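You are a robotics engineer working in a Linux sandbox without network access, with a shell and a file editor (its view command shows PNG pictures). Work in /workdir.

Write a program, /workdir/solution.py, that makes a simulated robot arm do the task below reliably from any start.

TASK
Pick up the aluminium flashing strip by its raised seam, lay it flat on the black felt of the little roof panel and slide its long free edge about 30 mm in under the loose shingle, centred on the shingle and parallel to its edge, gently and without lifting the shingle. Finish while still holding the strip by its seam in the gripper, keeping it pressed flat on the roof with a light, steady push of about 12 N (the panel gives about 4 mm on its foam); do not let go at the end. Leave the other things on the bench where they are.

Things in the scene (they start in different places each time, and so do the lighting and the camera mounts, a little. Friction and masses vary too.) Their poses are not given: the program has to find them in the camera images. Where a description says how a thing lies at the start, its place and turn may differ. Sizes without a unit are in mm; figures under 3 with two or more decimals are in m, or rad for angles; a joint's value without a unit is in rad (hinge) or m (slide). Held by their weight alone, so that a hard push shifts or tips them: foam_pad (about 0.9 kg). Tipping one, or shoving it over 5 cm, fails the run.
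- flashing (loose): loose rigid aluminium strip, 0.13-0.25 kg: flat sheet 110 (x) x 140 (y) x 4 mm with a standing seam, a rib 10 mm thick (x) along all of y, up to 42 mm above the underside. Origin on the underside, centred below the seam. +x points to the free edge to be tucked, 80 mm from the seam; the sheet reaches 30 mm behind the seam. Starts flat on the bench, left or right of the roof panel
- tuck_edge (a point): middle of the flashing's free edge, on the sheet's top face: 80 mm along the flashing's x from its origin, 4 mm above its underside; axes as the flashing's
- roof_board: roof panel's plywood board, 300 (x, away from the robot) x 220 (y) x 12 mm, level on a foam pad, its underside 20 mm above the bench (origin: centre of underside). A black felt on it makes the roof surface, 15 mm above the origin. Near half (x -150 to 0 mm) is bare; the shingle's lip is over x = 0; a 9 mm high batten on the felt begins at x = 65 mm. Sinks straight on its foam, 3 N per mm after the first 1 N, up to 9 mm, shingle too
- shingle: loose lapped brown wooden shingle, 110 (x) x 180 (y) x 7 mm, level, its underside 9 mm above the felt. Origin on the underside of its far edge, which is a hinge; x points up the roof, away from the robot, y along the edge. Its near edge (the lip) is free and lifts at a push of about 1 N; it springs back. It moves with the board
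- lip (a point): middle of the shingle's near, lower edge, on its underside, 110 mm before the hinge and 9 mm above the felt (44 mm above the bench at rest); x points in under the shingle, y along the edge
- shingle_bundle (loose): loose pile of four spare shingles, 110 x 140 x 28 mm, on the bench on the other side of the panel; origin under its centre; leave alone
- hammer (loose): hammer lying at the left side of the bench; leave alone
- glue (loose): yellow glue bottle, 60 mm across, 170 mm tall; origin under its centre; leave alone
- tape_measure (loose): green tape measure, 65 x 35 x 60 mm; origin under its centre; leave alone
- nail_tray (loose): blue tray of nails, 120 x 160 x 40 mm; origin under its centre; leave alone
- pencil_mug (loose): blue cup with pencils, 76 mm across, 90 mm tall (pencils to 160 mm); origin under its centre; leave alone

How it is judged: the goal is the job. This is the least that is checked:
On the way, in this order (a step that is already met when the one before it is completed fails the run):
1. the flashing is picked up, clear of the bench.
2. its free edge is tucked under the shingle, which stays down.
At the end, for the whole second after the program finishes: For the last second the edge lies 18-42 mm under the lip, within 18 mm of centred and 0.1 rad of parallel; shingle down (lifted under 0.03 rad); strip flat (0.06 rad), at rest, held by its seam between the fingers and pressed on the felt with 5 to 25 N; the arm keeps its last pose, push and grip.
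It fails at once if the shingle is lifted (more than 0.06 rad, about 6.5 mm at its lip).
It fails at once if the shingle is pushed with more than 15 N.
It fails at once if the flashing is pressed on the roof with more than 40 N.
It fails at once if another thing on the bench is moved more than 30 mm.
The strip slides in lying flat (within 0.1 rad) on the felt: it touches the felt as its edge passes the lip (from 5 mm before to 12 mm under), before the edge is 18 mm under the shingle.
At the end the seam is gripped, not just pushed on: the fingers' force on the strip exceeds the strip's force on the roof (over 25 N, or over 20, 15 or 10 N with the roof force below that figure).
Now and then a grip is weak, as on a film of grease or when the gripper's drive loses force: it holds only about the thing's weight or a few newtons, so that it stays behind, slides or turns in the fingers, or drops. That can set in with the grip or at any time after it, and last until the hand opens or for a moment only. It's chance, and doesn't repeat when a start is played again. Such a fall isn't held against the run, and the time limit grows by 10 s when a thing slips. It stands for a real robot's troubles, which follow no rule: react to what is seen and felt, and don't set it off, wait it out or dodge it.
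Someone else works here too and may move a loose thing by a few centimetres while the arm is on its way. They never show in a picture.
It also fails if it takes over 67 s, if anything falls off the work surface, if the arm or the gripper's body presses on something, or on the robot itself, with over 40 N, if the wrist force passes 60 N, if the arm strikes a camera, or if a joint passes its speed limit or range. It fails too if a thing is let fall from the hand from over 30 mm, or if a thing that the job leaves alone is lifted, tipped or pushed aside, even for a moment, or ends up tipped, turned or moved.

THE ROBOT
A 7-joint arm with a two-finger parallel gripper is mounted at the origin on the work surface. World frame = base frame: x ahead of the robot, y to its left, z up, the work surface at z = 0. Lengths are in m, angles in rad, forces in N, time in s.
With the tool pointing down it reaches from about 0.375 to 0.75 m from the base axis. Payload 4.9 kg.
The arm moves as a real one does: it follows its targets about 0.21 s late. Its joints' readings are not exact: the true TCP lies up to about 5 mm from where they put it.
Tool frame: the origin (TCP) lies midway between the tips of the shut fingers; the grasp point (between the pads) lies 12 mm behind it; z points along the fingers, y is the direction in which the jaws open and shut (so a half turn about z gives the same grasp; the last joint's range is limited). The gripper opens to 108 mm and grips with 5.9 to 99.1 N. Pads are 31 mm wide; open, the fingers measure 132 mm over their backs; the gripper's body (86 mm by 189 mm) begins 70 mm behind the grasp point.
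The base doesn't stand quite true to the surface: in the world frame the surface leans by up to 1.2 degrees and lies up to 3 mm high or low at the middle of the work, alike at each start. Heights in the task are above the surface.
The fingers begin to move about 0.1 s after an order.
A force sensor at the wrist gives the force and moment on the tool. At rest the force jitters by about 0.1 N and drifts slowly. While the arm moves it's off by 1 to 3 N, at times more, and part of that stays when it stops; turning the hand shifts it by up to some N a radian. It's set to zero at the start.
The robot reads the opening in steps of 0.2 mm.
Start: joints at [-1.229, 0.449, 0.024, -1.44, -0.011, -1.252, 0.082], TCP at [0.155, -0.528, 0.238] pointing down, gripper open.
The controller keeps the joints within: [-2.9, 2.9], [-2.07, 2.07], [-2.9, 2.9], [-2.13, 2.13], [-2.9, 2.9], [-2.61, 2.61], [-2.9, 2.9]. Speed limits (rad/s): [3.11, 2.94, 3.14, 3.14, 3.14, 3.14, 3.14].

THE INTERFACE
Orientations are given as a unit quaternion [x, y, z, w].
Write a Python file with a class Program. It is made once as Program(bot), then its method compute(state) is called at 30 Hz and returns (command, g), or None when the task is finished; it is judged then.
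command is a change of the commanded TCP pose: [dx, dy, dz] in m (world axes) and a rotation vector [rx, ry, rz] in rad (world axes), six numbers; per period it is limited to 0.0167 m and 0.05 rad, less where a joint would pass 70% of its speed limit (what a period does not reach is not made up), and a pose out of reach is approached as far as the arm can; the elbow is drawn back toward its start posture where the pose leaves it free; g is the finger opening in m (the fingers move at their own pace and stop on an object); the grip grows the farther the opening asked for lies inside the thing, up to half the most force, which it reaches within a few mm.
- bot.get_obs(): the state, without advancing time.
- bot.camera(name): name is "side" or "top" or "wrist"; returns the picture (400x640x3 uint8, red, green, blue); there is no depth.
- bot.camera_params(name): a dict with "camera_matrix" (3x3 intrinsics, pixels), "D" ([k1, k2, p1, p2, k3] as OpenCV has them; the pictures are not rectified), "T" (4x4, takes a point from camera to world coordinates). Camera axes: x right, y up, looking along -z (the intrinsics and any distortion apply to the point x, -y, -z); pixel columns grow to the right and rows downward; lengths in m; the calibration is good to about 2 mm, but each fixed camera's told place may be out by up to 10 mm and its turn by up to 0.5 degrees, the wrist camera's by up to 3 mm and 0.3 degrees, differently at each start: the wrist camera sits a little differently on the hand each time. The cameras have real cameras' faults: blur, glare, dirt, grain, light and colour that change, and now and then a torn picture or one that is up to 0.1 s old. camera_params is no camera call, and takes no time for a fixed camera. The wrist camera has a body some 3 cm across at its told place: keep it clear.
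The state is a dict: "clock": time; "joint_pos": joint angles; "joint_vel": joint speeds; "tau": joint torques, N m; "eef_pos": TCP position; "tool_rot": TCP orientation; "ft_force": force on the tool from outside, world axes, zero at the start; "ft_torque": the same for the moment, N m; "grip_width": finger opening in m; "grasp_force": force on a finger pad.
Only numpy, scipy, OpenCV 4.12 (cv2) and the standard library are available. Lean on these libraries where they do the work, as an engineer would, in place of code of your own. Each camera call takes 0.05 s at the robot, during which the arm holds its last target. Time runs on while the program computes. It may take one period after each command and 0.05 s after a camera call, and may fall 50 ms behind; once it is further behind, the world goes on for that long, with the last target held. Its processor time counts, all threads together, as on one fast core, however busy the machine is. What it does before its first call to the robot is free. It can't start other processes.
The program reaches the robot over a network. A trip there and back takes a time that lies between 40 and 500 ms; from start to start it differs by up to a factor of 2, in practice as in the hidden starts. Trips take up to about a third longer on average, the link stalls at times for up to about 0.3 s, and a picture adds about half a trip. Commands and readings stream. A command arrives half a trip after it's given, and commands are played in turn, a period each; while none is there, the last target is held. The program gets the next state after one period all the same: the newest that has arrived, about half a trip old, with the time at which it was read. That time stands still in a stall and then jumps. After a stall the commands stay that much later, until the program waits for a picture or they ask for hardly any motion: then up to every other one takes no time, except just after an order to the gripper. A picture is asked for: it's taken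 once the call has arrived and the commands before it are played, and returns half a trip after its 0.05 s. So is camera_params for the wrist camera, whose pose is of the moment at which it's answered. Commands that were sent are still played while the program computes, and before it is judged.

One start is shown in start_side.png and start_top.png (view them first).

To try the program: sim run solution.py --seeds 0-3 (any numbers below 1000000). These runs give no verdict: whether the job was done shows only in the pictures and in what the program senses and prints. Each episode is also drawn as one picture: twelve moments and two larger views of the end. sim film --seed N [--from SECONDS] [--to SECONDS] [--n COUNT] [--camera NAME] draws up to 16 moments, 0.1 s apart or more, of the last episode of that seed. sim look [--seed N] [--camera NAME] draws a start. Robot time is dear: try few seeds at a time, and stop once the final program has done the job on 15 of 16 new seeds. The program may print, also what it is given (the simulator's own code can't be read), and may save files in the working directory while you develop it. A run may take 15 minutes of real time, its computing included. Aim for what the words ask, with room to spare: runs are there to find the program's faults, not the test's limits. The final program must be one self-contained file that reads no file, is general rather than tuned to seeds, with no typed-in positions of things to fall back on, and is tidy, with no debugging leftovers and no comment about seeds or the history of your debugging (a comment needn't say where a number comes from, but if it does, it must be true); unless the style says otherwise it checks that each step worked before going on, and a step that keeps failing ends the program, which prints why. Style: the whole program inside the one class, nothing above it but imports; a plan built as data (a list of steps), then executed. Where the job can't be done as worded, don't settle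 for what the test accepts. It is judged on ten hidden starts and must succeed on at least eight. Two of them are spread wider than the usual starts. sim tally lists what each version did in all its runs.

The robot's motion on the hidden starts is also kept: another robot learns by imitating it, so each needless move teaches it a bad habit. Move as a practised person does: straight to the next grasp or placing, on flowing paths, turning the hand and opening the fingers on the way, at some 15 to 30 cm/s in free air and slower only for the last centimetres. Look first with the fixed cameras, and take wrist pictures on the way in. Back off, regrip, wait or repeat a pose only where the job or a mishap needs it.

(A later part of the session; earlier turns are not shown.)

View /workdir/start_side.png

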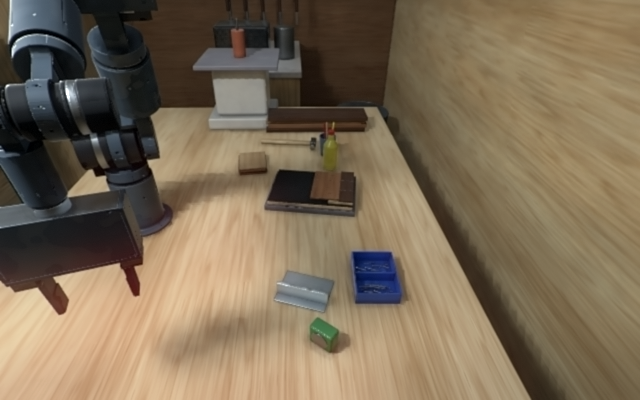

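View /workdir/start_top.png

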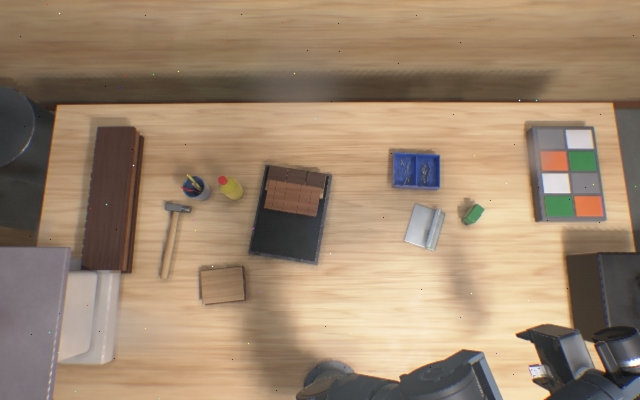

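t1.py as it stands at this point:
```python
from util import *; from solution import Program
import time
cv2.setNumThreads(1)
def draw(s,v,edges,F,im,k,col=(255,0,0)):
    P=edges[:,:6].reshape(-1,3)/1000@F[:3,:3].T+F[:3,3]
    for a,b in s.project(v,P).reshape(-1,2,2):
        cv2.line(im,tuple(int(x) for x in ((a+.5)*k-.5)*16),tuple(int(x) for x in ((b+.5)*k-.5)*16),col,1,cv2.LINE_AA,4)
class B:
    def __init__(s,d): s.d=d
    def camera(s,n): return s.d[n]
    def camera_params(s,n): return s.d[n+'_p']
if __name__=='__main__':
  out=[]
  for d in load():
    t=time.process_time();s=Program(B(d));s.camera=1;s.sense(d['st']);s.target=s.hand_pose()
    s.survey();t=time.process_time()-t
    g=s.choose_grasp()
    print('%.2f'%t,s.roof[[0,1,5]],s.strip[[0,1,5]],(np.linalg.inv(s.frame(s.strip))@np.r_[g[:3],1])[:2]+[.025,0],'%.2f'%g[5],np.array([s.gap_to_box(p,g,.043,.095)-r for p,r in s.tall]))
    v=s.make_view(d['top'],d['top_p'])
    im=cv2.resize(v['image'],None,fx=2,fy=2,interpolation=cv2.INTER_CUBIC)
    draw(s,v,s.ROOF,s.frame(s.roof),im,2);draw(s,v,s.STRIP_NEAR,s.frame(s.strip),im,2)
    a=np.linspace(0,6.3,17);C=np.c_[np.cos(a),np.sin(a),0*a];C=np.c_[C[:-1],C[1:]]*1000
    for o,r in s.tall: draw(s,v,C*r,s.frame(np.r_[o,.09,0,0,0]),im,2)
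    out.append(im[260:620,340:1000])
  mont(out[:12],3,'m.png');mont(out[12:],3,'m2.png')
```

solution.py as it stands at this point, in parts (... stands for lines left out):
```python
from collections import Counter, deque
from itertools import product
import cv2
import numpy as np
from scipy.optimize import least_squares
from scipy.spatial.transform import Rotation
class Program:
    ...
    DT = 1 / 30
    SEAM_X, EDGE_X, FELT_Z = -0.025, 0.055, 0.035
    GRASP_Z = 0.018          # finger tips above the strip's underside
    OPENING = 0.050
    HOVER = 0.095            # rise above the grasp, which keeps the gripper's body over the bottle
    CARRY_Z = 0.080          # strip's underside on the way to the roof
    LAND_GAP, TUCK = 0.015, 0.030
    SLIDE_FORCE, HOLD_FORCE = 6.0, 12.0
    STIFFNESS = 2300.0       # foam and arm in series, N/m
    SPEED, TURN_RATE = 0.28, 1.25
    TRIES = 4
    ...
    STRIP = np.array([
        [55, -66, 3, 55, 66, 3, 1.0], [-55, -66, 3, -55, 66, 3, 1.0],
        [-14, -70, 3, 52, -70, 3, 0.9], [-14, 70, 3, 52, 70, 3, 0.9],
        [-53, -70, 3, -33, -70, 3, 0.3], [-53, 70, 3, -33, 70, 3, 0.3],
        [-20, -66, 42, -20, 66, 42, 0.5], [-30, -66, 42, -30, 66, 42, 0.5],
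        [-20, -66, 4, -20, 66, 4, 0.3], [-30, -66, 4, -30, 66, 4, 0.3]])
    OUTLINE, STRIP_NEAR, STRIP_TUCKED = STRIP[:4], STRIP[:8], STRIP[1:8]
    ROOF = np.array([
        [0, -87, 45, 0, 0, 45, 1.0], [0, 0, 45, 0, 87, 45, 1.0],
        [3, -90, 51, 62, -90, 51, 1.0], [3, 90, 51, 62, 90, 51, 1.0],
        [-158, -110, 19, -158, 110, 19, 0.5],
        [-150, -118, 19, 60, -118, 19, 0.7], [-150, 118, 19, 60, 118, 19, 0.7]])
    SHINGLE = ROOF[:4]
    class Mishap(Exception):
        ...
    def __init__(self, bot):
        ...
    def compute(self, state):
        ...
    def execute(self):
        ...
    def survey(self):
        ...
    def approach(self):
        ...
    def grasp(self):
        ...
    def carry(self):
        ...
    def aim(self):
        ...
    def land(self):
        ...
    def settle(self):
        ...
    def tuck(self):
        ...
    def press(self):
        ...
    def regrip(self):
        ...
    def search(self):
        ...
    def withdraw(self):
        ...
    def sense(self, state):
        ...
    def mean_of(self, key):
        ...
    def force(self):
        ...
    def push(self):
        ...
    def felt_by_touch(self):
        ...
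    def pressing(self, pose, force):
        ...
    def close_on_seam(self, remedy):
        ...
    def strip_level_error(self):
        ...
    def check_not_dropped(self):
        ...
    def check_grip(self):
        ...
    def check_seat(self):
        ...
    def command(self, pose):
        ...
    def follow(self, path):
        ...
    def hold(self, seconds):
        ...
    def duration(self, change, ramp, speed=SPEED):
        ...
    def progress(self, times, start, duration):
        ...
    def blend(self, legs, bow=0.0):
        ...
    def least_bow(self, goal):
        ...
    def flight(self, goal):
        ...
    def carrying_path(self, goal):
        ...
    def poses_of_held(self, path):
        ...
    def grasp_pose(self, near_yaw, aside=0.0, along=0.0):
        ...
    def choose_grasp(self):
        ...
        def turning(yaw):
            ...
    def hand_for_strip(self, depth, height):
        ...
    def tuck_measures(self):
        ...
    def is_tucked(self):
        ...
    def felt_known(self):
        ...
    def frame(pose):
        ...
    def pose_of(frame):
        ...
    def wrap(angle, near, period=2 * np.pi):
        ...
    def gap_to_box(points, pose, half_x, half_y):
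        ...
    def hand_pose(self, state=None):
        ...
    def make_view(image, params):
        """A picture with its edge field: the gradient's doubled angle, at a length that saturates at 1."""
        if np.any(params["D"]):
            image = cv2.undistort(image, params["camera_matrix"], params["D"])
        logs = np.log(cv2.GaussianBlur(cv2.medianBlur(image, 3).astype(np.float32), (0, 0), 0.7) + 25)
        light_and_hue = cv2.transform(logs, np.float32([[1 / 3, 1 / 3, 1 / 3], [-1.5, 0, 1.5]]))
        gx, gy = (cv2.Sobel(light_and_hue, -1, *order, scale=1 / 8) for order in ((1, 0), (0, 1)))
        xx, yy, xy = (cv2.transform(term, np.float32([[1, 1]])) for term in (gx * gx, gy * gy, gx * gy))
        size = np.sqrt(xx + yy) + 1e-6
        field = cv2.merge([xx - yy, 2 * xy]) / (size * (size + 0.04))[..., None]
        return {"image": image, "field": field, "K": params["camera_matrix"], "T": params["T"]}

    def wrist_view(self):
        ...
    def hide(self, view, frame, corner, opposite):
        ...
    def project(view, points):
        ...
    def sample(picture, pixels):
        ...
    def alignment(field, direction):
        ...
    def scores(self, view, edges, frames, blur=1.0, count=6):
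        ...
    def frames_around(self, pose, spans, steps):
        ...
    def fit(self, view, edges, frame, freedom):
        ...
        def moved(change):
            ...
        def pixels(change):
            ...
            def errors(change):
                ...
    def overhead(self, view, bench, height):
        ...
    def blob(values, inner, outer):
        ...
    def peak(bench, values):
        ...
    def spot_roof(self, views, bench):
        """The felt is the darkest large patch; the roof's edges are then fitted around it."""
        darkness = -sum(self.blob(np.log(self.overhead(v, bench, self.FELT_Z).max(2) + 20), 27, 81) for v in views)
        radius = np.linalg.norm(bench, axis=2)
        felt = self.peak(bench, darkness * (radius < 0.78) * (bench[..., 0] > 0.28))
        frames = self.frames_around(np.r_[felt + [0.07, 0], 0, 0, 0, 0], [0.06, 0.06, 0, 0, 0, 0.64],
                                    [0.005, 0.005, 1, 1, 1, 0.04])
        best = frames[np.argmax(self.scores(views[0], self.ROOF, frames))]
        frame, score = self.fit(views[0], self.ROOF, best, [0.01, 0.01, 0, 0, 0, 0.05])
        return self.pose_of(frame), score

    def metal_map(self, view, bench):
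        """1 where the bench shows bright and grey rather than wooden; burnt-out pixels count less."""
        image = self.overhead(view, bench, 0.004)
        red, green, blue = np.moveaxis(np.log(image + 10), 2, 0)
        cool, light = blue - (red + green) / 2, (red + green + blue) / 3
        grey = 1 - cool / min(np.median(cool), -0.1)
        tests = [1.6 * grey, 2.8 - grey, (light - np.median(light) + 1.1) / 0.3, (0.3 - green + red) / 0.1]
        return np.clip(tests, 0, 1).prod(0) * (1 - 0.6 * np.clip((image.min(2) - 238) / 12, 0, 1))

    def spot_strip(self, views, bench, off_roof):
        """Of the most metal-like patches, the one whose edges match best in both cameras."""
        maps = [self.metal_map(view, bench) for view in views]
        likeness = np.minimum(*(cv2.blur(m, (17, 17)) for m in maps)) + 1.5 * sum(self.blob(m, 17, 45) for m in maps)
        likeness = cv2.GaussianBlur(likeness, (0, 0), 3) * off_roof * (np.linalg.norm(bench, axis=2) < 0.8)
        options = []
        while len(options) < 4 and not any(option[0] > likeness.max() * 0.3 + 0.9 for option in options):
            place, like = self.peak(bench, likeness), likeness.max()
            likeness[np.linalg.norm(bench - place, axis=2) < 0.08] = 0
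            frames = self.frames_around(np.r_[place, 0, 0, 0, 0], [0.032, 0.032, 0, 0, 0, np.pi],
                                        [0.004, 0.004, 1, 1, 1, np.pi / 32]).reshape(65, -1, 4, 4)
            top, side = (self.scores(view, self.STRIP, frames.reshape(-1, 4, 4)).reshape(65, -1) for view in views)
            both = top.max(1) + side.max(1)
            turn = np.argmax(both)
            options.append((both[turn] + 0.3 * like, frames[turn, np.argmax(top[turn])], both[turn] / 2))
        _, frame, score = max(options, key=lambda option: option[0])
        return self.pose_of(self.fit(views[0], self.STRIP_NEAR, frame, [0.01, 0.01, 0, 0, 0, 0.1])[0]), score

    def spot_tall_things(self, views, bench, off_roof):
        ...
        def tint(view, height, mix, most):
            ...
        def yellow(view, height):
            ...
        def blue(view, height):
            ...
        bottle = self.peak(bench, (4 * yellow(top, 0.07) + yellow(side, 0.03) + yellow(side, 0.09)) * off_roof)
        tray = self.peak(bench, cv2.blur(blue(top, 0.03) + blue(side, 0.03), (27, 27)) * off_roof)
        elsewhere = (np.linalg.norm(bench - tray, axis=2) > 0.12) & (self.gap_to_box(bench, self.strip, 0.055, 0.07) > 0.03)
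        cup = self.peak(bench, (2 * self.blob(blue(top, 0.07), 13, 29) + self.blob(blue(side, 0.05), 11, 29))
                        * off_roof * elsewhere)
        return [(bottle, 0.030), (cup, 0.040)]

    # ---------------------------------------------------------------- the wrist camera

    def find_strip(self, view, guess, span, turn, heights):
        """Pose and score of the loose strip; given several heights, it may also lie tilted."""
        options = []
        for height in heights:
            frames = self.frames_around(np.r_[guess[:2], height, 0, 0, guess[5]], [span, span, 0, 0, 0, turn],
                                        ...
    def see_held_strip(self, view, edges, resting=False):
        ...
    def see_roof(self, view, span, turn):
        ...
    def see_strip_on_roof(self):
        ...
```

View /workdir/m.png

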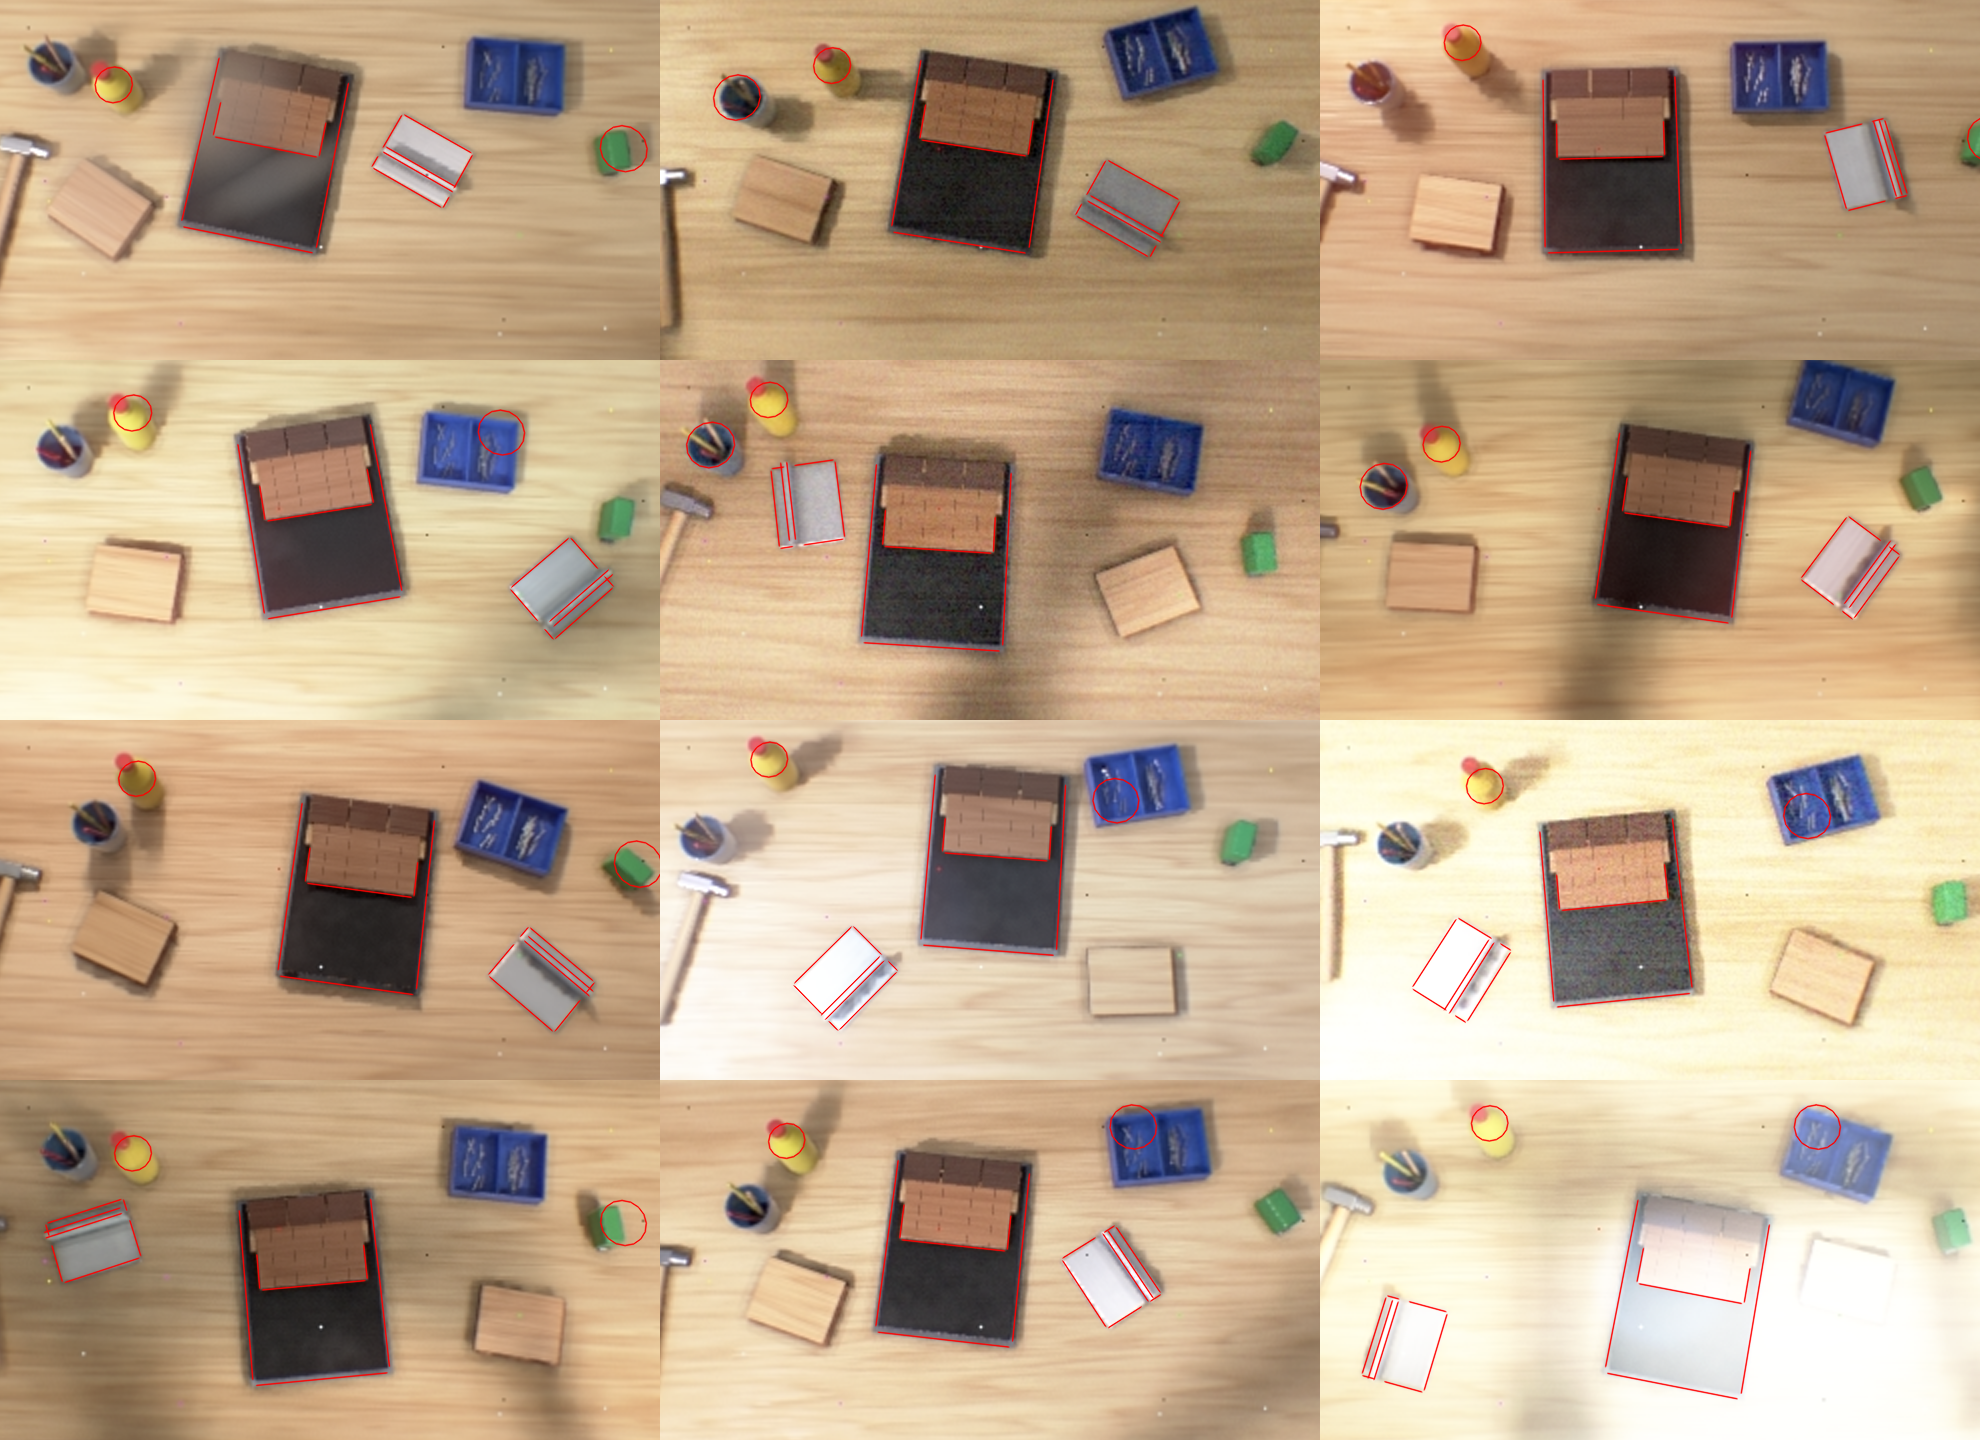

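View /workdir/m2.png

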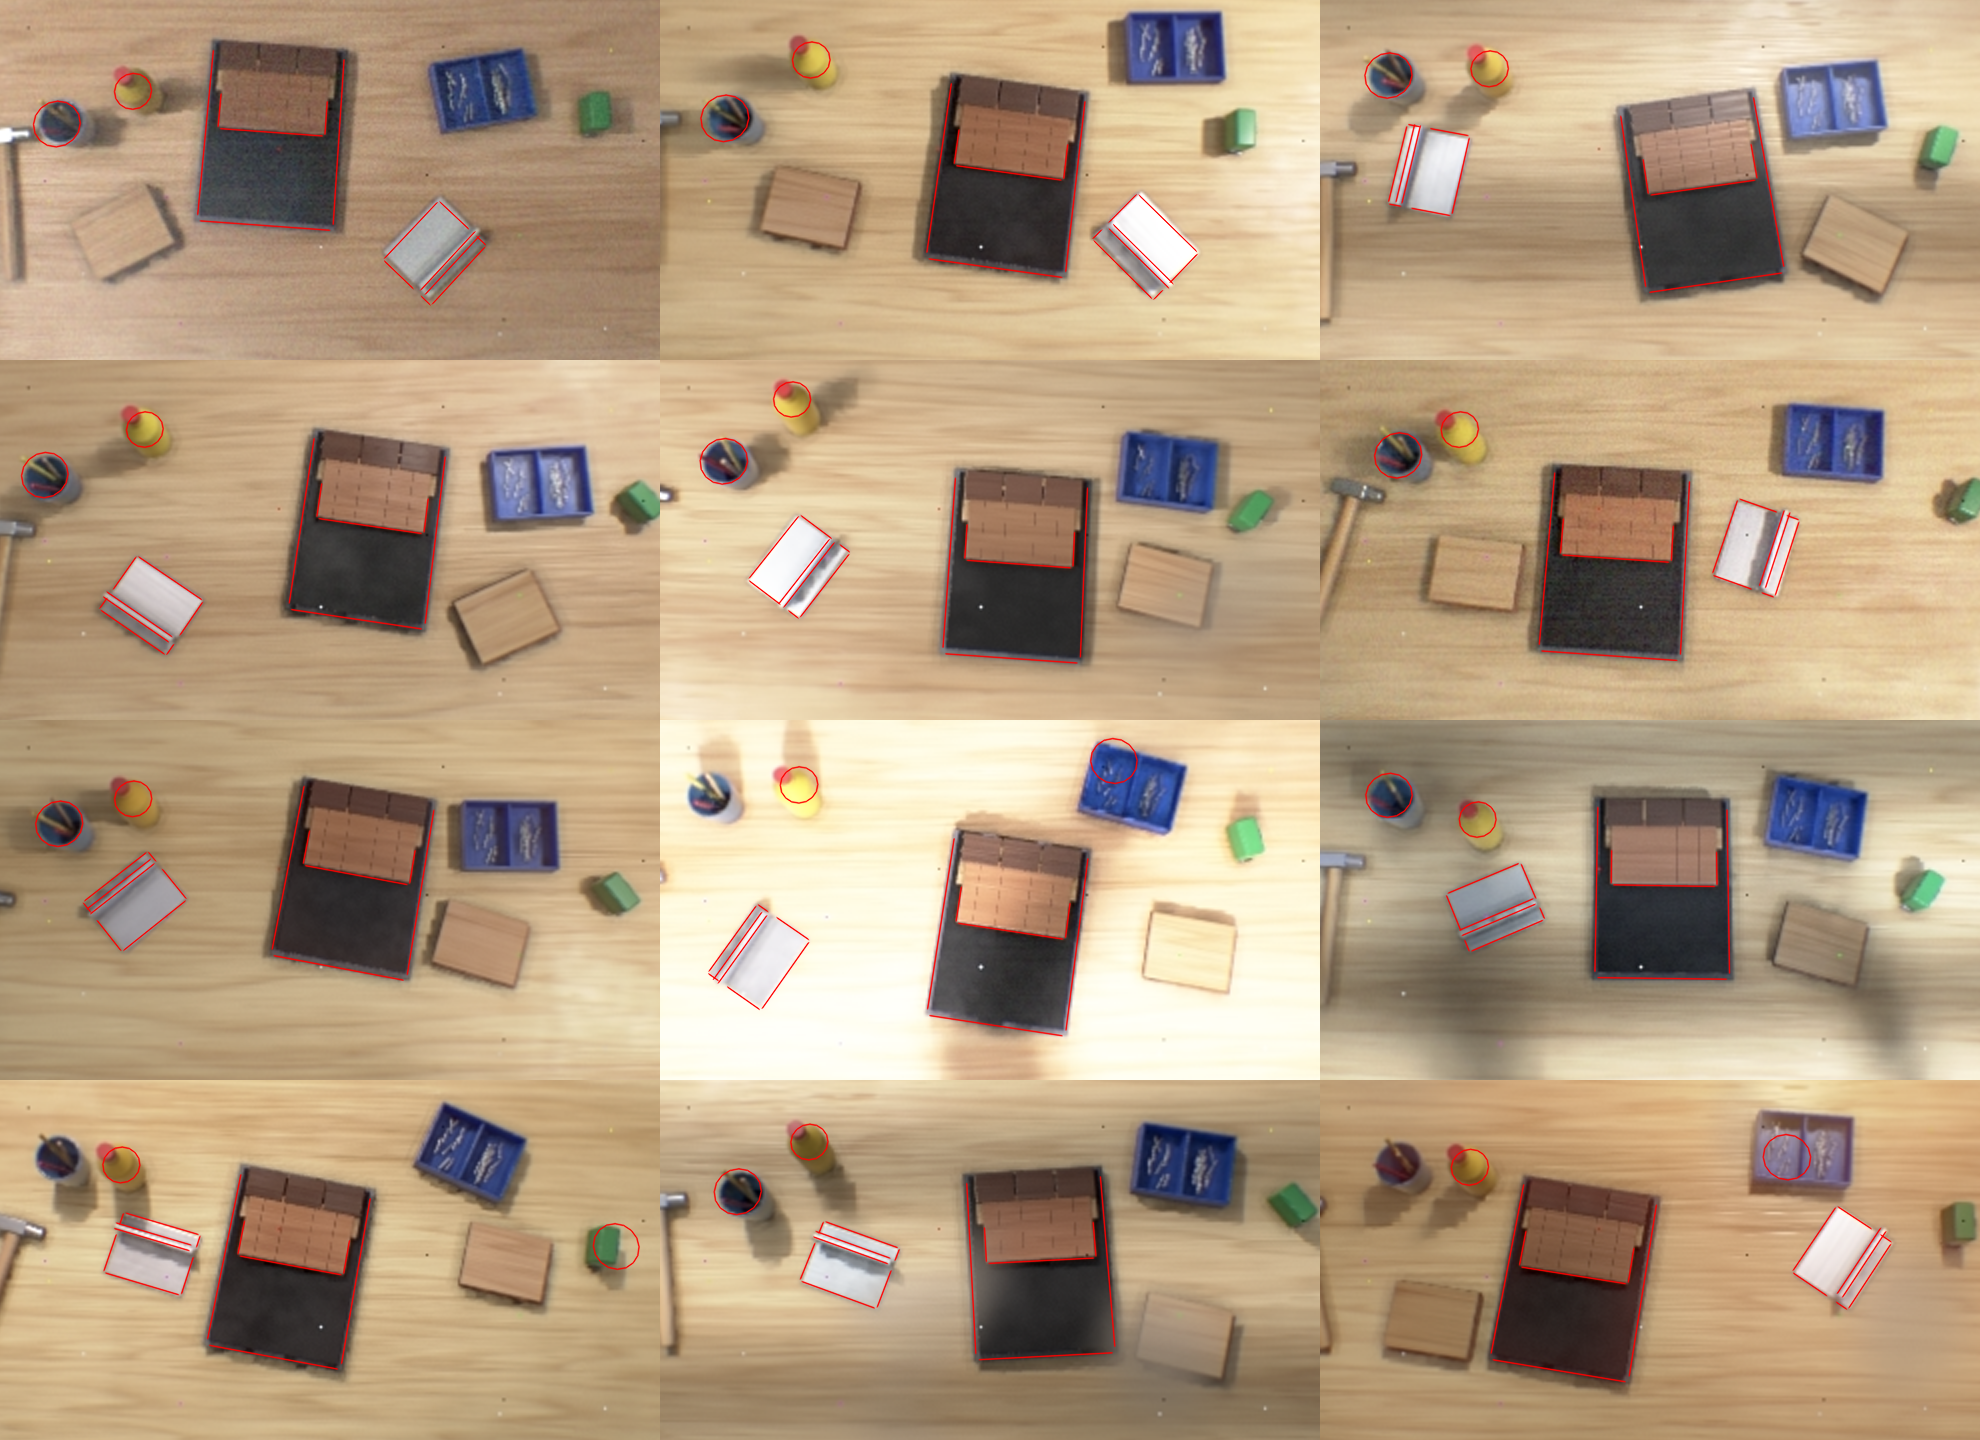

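```bash
cd /workdir; python3 - <<'E'
s=open('solution.py').read()
a=s.index('        """The felt is the darkest');b=s.index('    def metal_map')
s=s[:a]+'''        """Of the darkest large patches ahead of the robot, the one that the roof's edges fit best."""
        darkness = -sum(self.blob(np.log(self.overhead(v, bench, self.FELT_Z).max(2) + 20), 27, 81) for v in views)
        darkness *= (np.linalg.norm(bench, axis=2) < 0.78) & (abs(bench[..., 1]) < 0.8 * bench[..., 0])
        options = []
        while len(options) < 3 and not any(score > 0.6 for _, score in options):
            felt = self.peak(bench, darkness)
            darkness[np.linalg.norm(bench - felt, axis=2) < 0.1] = 0
            frames = self.frames_around(np.r_[felt + [0.07, 0], 0, 0, 0, 0], [0.06, 0.06, 0, 0, 0, 0.64],
                                        [0.005, 0.005, 1, 1, 1, 0.04])
            best = frames[np.argmax(self.scores(views[0], self.ROOF, frames))]
            options.append(self.fit(views[0], self.ROOF, best, [0.01, 0.01, 0, 0, 0, 0.05]))
        frame, score = max(options, key=lambda option: option[1])
        return self.pose_of(frame), score

'''+s[b:]
open('solution.py','w').write(s)
E
OMP_NUM_THREADS=1 python3 t1.py && python3 -c "
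import cv2,numpy as np
cv2.imwrite('m.png',cv2.resize(np.vstack([cv2.imread('m.png'),cv2.imread('m2.png')]),None,fx=.7,fy=.7,interpolation=cv2.INTER_AREA))"
```

View /workdir/m.png

```text
0.14 [ 0.5956  0.0848 -0.1929] [ 0.582  -0.1846 -0.5101] [0. 0.] -2.08 [0.4283 0.5397]
0.13 [ 0.5895  0.0314 -0.1564] [ 0.4927 -0.2233 -0.5537] [-0.  0.] -2.12 [0.455  0.5546]
0.13 [0.5552 0.034  0.0403] [ 0.5574 -0.4077  1.7927] [-0.  0.] 0.22 [0.5984 0.1117]
0.12 [ 0.5847 -0.0066  0.1869] [ 0.472  -0.4188  0.6853] [0. 0.] -0.89 [0.6468 0.359 ]
0.12 [ 0.5353  0.0513 -0.0387] [ 0.6141  0.2759 -1.4312] [ 0.    -0.008] 0.14 [0.0919 0.0214]
0.13 [ 0.5841 -0.0747 -0.1726] [ 0.4997 -0.3726  0.8777] [-0.  0.] -0.69 [0.5985 0.6641]
0.13 [ 0.5617 -0.0543 -0.1065] [ 0.4281 -0.3613  2.4517] [-0.  0.] -2.26 [0.6504 0.6797]
0.30 [ 0.6056 -0.0431 -0.0839] [ 0.5626  0.6164 -1.8063] [0. 0.] -0.24 [0.2401 0.0644]
0.32 [0.5496 0.0517 0.1222] [0.4434 0.3079 1.0804] [0. 0.] -0.49 [0.2063 0.093 ]
0.13 [0.4947 0.0037 0.1069] [ 0.5678  0.3835 -2.8306] [ 0.028 -0.   ] -1.26 [0.0429 0.0113]
0.14 [ 0.5651  0.0667 -0.1417] [ 0.5086 -0.1986  2.1322] [-0. -0.] 0.56 [0.4777 0.4968]
0.35 [ 0.453  -0.0696 -0.1989] [ 0.3728  0.4151 -1.797 ] [0. 0.] -0.23 [0.3099 0.1943]
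0.13 [ 0.619   0.0931 -0.0891] [ 0.4223 -0.181   0.7493] [-0.  0.] -0.82 [0.4489 0.5328]
0.13 [ 0.5392 -0.0346 -0.1321] [ 0.4261 -0.2674 -0.8176] [0. 0.] -2.39 [0.5192 0.5768]
0.13 [ 0.542  -0.0808  0.1313] [ 0.5715  0.3773 -1.7778] [-0.  0.] -0.21 [0.1005 0.0466]
0.14 [ 0.5743 -0.0854 -0.195 ] [ 0.4524  0.2865 -0.5984] [-0.  0.] 0.97 [0.1705 0.1723]
0.13 [ 0.4907 -0.0652 -0.0474] [0.4808 0.3067 0.9983] [0. 0.] -0.57 [0.1621 0.0753]
0.14 [ 0.5128  0.0496 -0.0706] [ 0.5361 -0.188   1.2647] [0. 0.] -0.31 [0.4192 0.4925]
0.14 [ 0.603  -0.0651 -0.1738] [ 0.5593  0.3099 -2.404 ] [0.021 0.   ] -0.83 [0.0397 0.0207]
0.31 [ 0.4781 -0.0512 -0.168 ] [ 0.4457  0.3692 -2.1521] [0. 0.] -0.58 [0.1983 0.1126]
0.14 [ 0.5711 -0.0563  0.009 ] [0.5322 0.2321 0.4288] [-0.  0.] -1.14 [0.0303 0.1246]
0.13 [ 0.5237  0.0393 -0.1588] [0.5404 0.2785 2.8538] [-0.     0.016] 1.28 [0.021  0.1255]
0.14 [ 0.5182 -0.1013  0.0523] [0.5148 0.2189 2.8044] [ 0. -0.] 1.23 [0.0536 0.1149]
0.13 [ 0.5219  0.1191 -0.1587] [ 0.5602 -0.3315  0.97  ] [0. 0.] -0.60 [0.519  0.9185]
```

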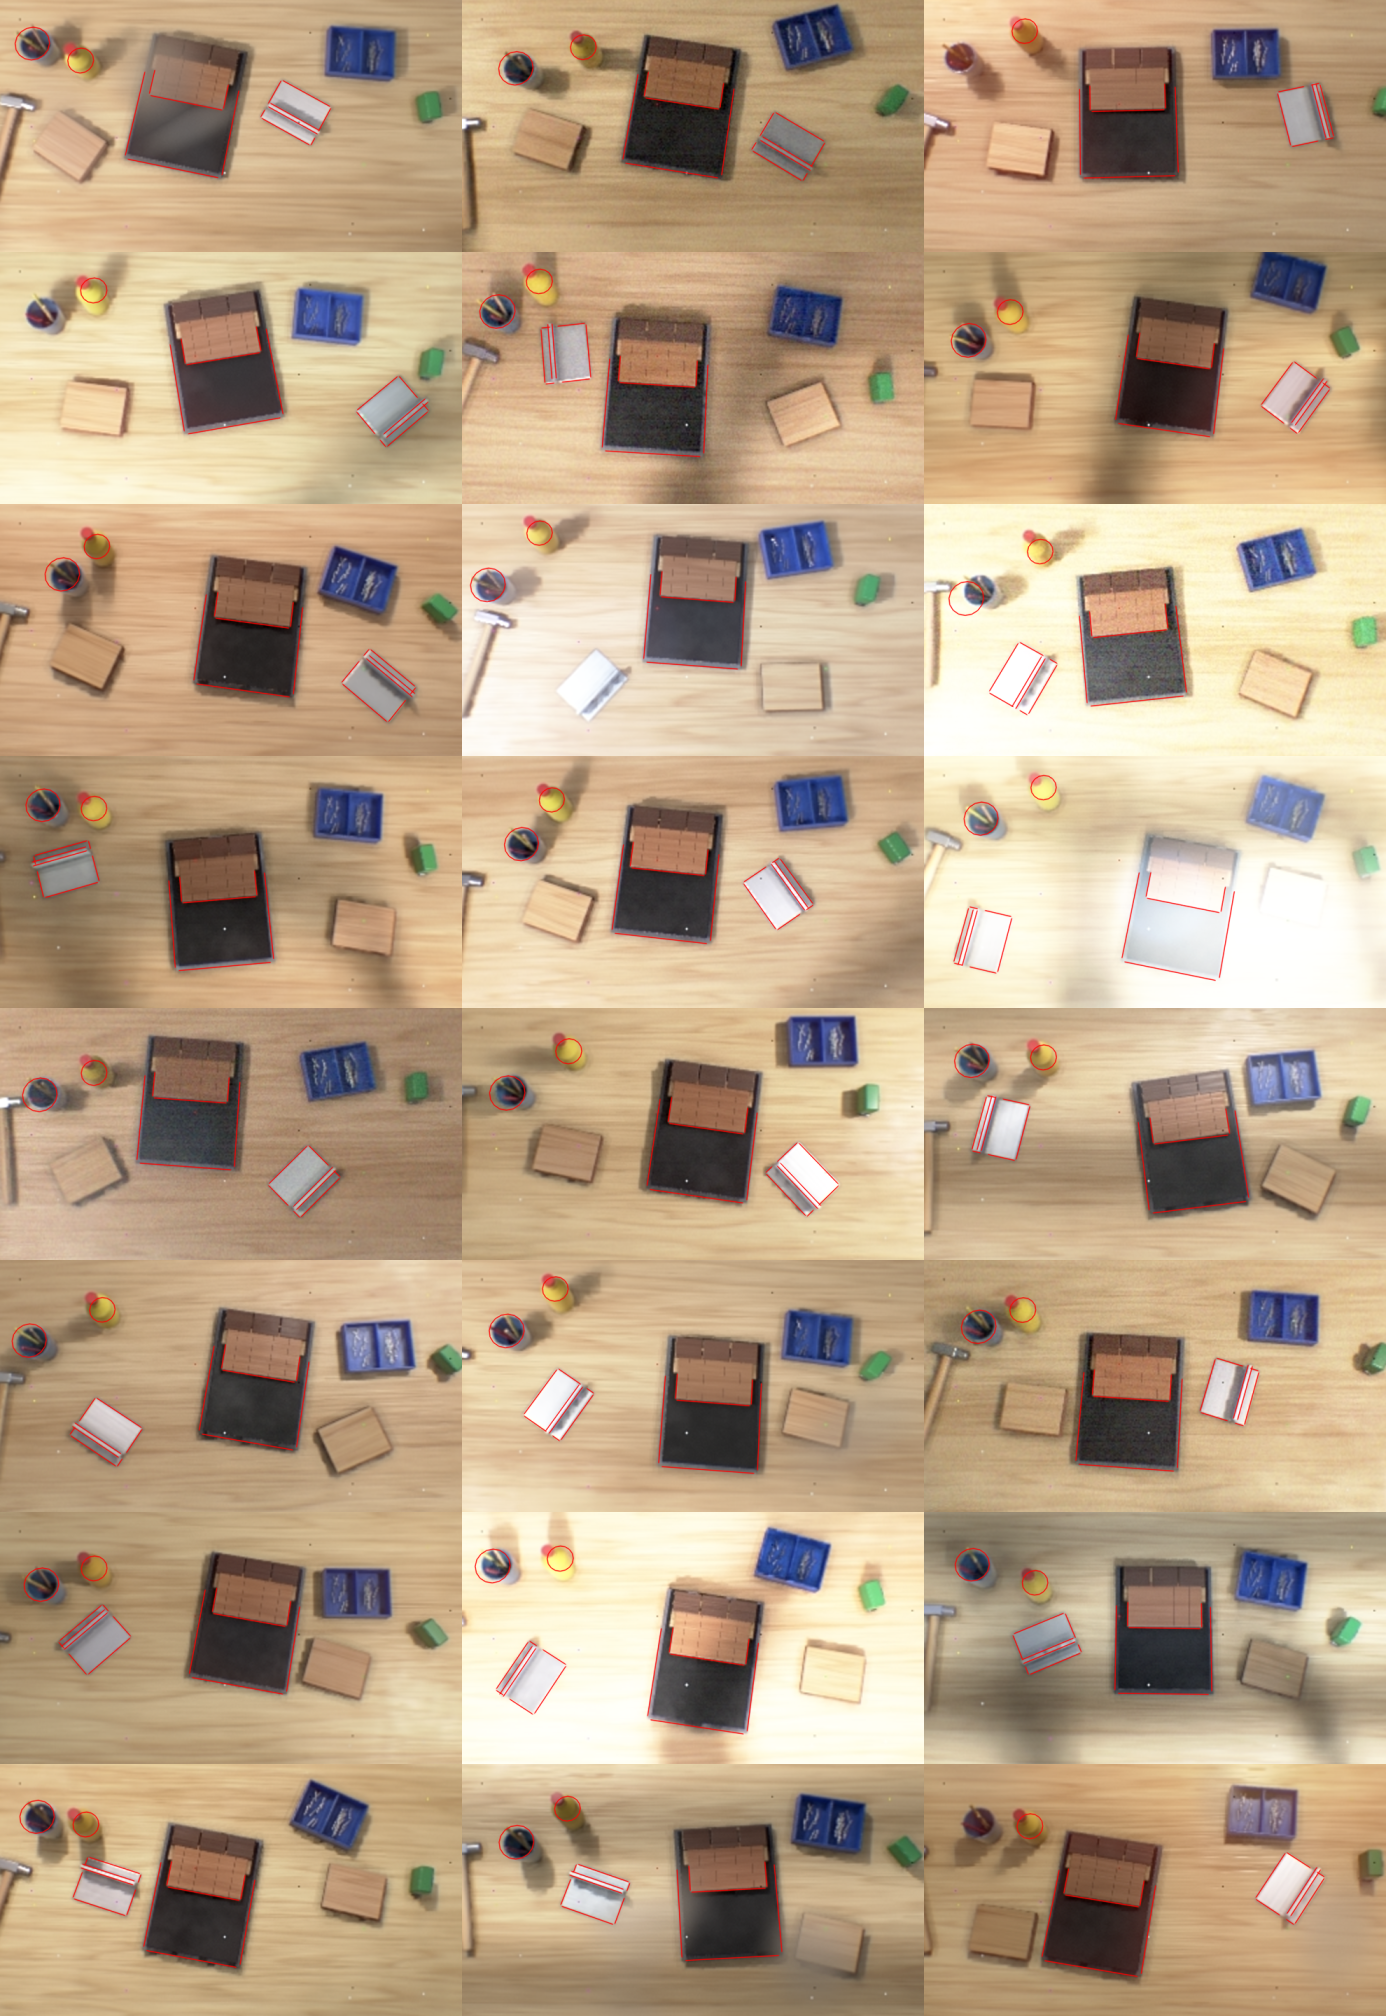

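```bash
cd /workdir; python3 - <<'E'
s=open('solution.py').read()
s=s.replace('''        field = cv2.merge([xx - yy, 2 * xy]) / (size * (size + 0.04))[..., None]''','''        grain = 0.012 + 1.5 * cv2.blur(np.minimum(size, 0.025), (41, 41))
        field = cv2.merge([xx - yy, 2 * xy]) / (size * (size + grain))[..., None]''')
a=s.index('    def spot_strip');b=s.index('    # ---------------------------------------------------------------- the wrist camera')
s=s[:a]+'''    def edge_map(self, view, edges, bench, yaws, count):
        """Best support for the edges, over these yaws, with the thing standing at each place of the map."""
        places = bench[::2, ::2]
        frames = np.tile(self.frame([[0, 0, 0, 0, 0, yaw] for yaw in yaws]), places.shape[:2] + (1, 1, 1))
        frames[..., :2, 3] = places[:, :, None]
        support = self.scores(view, edges, frames.reshape(-1, 4, 4), 1.2, count).reshape(frames.shape[:3]).max(2)
        return support.repeat(2, 0).repeat(2, 1)

    def spot_strip(self, views, bench, off_roof):
        """Of the metal-like rectangles, the one whose edges match best in both cameras."""
        maps = [self.metal_map(view, bench) for view in views]
        metal = np.minimum(*(cv2.blur(m, (17, 17)) for m in maps)) + 1.5 * sum(self.blob(m, 17, 45) for m in maps)
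        outline = self.edge_map(views[0], self.OUTLINE, bench, np.arange(16) * np.pi / 16, 5)
        likeness = (metal + 5 * outline) * off_roof * (np.linalg.norm(bench, axis=2) < 0.8)
        options = []
        for _ in range(3):
            place, colour = self.peak(bench, likeness), self.peak(metal, likeness)
            likeness[np.linalg.norm(bench - place, axis=2) < 0.06] = 0
            frames = self.frames_around(np.r_[place, 0, 0, 0, 0], [0.028, 0.028, 0, 0, 0, np.pi],
                                        [0.004, 0.004, 1, 1, 1, np.pi / 32]).reshape(65, -1, 4, 4)
            top, side = (self.scores(view, self.STRIP, frames.reshape(-1, 4, 4)).reshape(65, -1) for view in views)
            both = top.max(1) + side.max(1)
            turn = np.argmax(both)
            options.append((both[turn] + 0.3 * colour, frames[turn, np.argmax(top[turn])], both[turn] / 2))
        self.dbg=[(round(o[0],2),round(2*o[2],2)) for o in options]
        _, frame, score = max(options, key=lambda option: option[0])
        return self.pose_of(self.fit(views[0], self.STRIP_NEAR, frame, [0.01, 0.01, 0, 0, 0, 0.1])[0]), score

    def spot_tall_things(self, views, bench, off_roof):
        """Place and radius of the yellow bottle and of the round blue cup."""
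        def tint(view, height, mix, most):
            value = mix(*np.moveaxis(np.log(self.overhead(view, bench, height) + 10), 2, 0))
            return np.clip(value - np.median(value), 0, most)

        def yellow(view, height):
            return cv2.blur(tint(view, height, lambda r, g, b: np.minimum(r, g + 0.15) - b, 0.5), (9, 9))

        def blue(view, height):
            return tint(view, height, lambda r, g, b: b - r - 3 * np.maximum(g - np.maximum(r, b), 0), 0.7)

        top, side = views
        bottle = self.peak(bench, (4 * yellow(top, 0.07) + yellow(side, 0.03) + yellow(side, 0.09)) * off_roof)
        tray = self.peak(bench, cv2.blur(blue(top, 0.03) + blue(side, 0.03), (27, 27)) * off_roof)
        ring = np.array([[39 * np.cos(a), 39 * np.sin(a), 88] for a in np.linspace(0, 2 * np.pi, 13)])
        rim = self.edge_map(top, np.c_[ring[:-1], ring[1:], np.ones(12)], bench, [0], 3)
        cup = 2 * rim + self.blob(blue(top, 0.08), 13, 29) + 0.5 * self.blob(blue(side, 0.05), 11, 29)
        elsewhere = np.minimum(np.linalg.norm(bench - tray, axis=2) - 0.12, np.linalg.norm(bench - bottle, axis=2) - 0.06) > 0
        return [(bottle, 0.030), (self.peak(bench, cup * off_roof * elsewhere), 0.040)]

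'''+s[b:]
open('solution.py','w').write(s)
E
sed -i "s/for p,r in s.tall\]))/for p,r in s.tall]),np.array(s.dbg).ravel())/" t1.py
OMP_NUM_THREADS=1 python3 t1.py && python3 -c "
import cv2,numpy as np
cv2.imwrite('m.png',cv2.resize(np.vstack([cv2.imread('m.png'),cv2.imread('m2.png')]),None,fx=.7,fy=.7,interpolation=cv2.INTER_AREA))"
```

View /workdir/m.png

```text
0.31 [ 0.5956  0.0848 -0.1929] [ 0.582  -0.1847 -0.51  ] [0. 0.] -2.08 [0.4283 0.5352] [1.71 0.9  0.83 0.38 0.84 0.59]
0.29 [ 0.5895  0.0314 -0.1568] [ 0.4933 -0.2233 -0.5534] [ 0. -0.] -2.12 [0.4547 0.5498] [1.52 0.88 0.91 0.47 0.81 0.8 ]
0.29 [0.5551 0.034  0.0405] [ 0.5571 -0.4076  1.7934] [-0.  0.] 0.22 [0.5984 0.7303] [1.81 0.93 1.   0.77 1.07 0.8 ]
0.29 [ 0.5847 -0.0066  0.1869] [ 0.4723 -0.4188  0.6838] [-0. -0.] -0.89 [0.6468 0.7315] [1.8  0.92 1.21 0.59 0.8  0.42]
0.28 [ 0.5353  0.0513 -0.0387] [ 0.6144  0.2761 -1.434 ] [-0.    -0.008] 0.14 [0.0916 0.0208] [1.67 0.85 0.96 0.64 0.86 0.77]
0.28 [ 0.5842 -0.0747 -0.1725] [ 0.4996 -0.3728  0.8778] [-0.  0.] -0.69 [0.5987 0.6653] [1.72 0.87 1.08 0.49 0.84 0.42]
0.29 [ 0.5616 -0.0543 -0.1066] [ 0.4278 -0.3614  2.4534] [-0.  0.] -2.26 [0.6507 0.6736] [1.68 0.85 1.01 0.81 0.91 0.41]
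0.29 [ 0.6056 -0.0421 -0.0835] [0.4045 0.2119 0.8152] [-0.  0.] -0.76 [0.2626 0.2107] [0.81 0.56 0.78 0.39 0.72 0.78]
0.29 [0.5496 0.0517 0.122 ] [0.4435 0.308  1.0799] [0. 0.] -0.49 [0.2062 0.0973] [0.93 0.37 0.99 0.63 0.66 0.71]
0.29 [0.4947 0.0037 0.107 ] [ 0.5678  0.3836 -2.8306] [ 0.028 -0.   ] -1.26 [0.0429 0.0145] [1.73 0.88 1.07 0.47 0.74 0.78]
0.29 [ 0.5651  0.0667 -0.1416] [ 0.5085 -0.1987  2.1332] [-0. -0.] 0.56 [0.4779 0.4969] [1.65 0.85 0.94 0.43 0.81 0.37]
0.33 [ 0.453  -0.0696 -0.1992] [ 0.3726  0.415  -1.7971] [-0.  0.] -0.23 [0.31   0.1907] [1.08 0.66 0.85 0.36 0.74 0.66]
0.28 [ 0.619   0.0931 -0.0891] [ 0.4225 -0.1816  0.7497] [0. 0.] -0.82 [0.4493 0.5285] [1.45 0.94 0.82 0.26 0.96 0.82]
0.28 [ 0.5392 -0.0346 -0.132 ] [ 0.4261 -0.2674 -0.8173] [0. 0.] -2.39 [0.5192 0.5722] [1.53 0.97 0.62 0.63 1.06 0.64]
0.28 [ 0.5419 -0.0808  0.131 ] [ 0.5717  0.3773 -1.7772] [-0.  0.] -0.21 [0.1004 0.0514] [1.63 0.91 1.21 0.69 1.12 0.65]
0.29 [ 0.5743 -0.0854 -0.195 ] [ 0.4526  0.2863 -0.5987] [-0.  0.] 0.97 [0.1704 0.1653] [1.74 0.89 1.1  0.83 0.94 0.82]
0.29 [ 0.4906 -0.0652 -0.0476] [0.4806 0.3068 0.9991] [-0.  0.] -0.57 [0.1623 0.0753] [1.48 0.83 1.03 0.82 0.92 0.39]
0.29 [ 0.5128  0.0497 -0.0704] [ 0.536  -0.188   1.2644] [0. 0.] -0.31 [0.4192 0.494 ] [1.77 0.9  0.99 0.83 0.79 0.32]
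0.28 [ 0.603  -0.0651 -0.1738] [ 0.5593  0.3101 -2.4043] [ 0.028 -0.   ] -0.83 [0.0411 0.0238] [1.7  0.86 1.08 0.77 0.81 0.74]
0.28 [ 0.4782 -0.0512 -0.1681] [ 0.4461  0.3696 -2.1559] [-0.  0.] -0.59 [0.1979 0.1221] [1.34 0.72 0.87 0.34 0.66 0.27]
0.29 [ 0.5711 -0.0563  0.0088] [0.5326 0.2325 0.4228] [-0.  0.] -1.15 [0.03   0.1169] [1.67 0.81 0.76 0.79 1.04 0.5 ]
0.28 [ 0.5237  0.0393 -0.159 ] [0.5404 0.2789 2.8542] [-0.     0.016] 1.28 [0.0206 0.1203] [1.6  0.83 1.16 0.72 0.95 0.63]
0.28 [ 0.5182 -0.1013  0.0523] [0.5149 0.2189 2.8056] [ 0. -0.] 1.23 [0.0534 0.1085] [1.63 0.83 0.92 0.83 0.95 0.38]
0.28 [ 0.5218  0.1191 -0.1587] [ 0.5603 -0.3315  0.9706] [-0.  0.] -0.60 [0.519  0.6332] [1.67 0.87 0.96 0.71 0.95 0.42]
```

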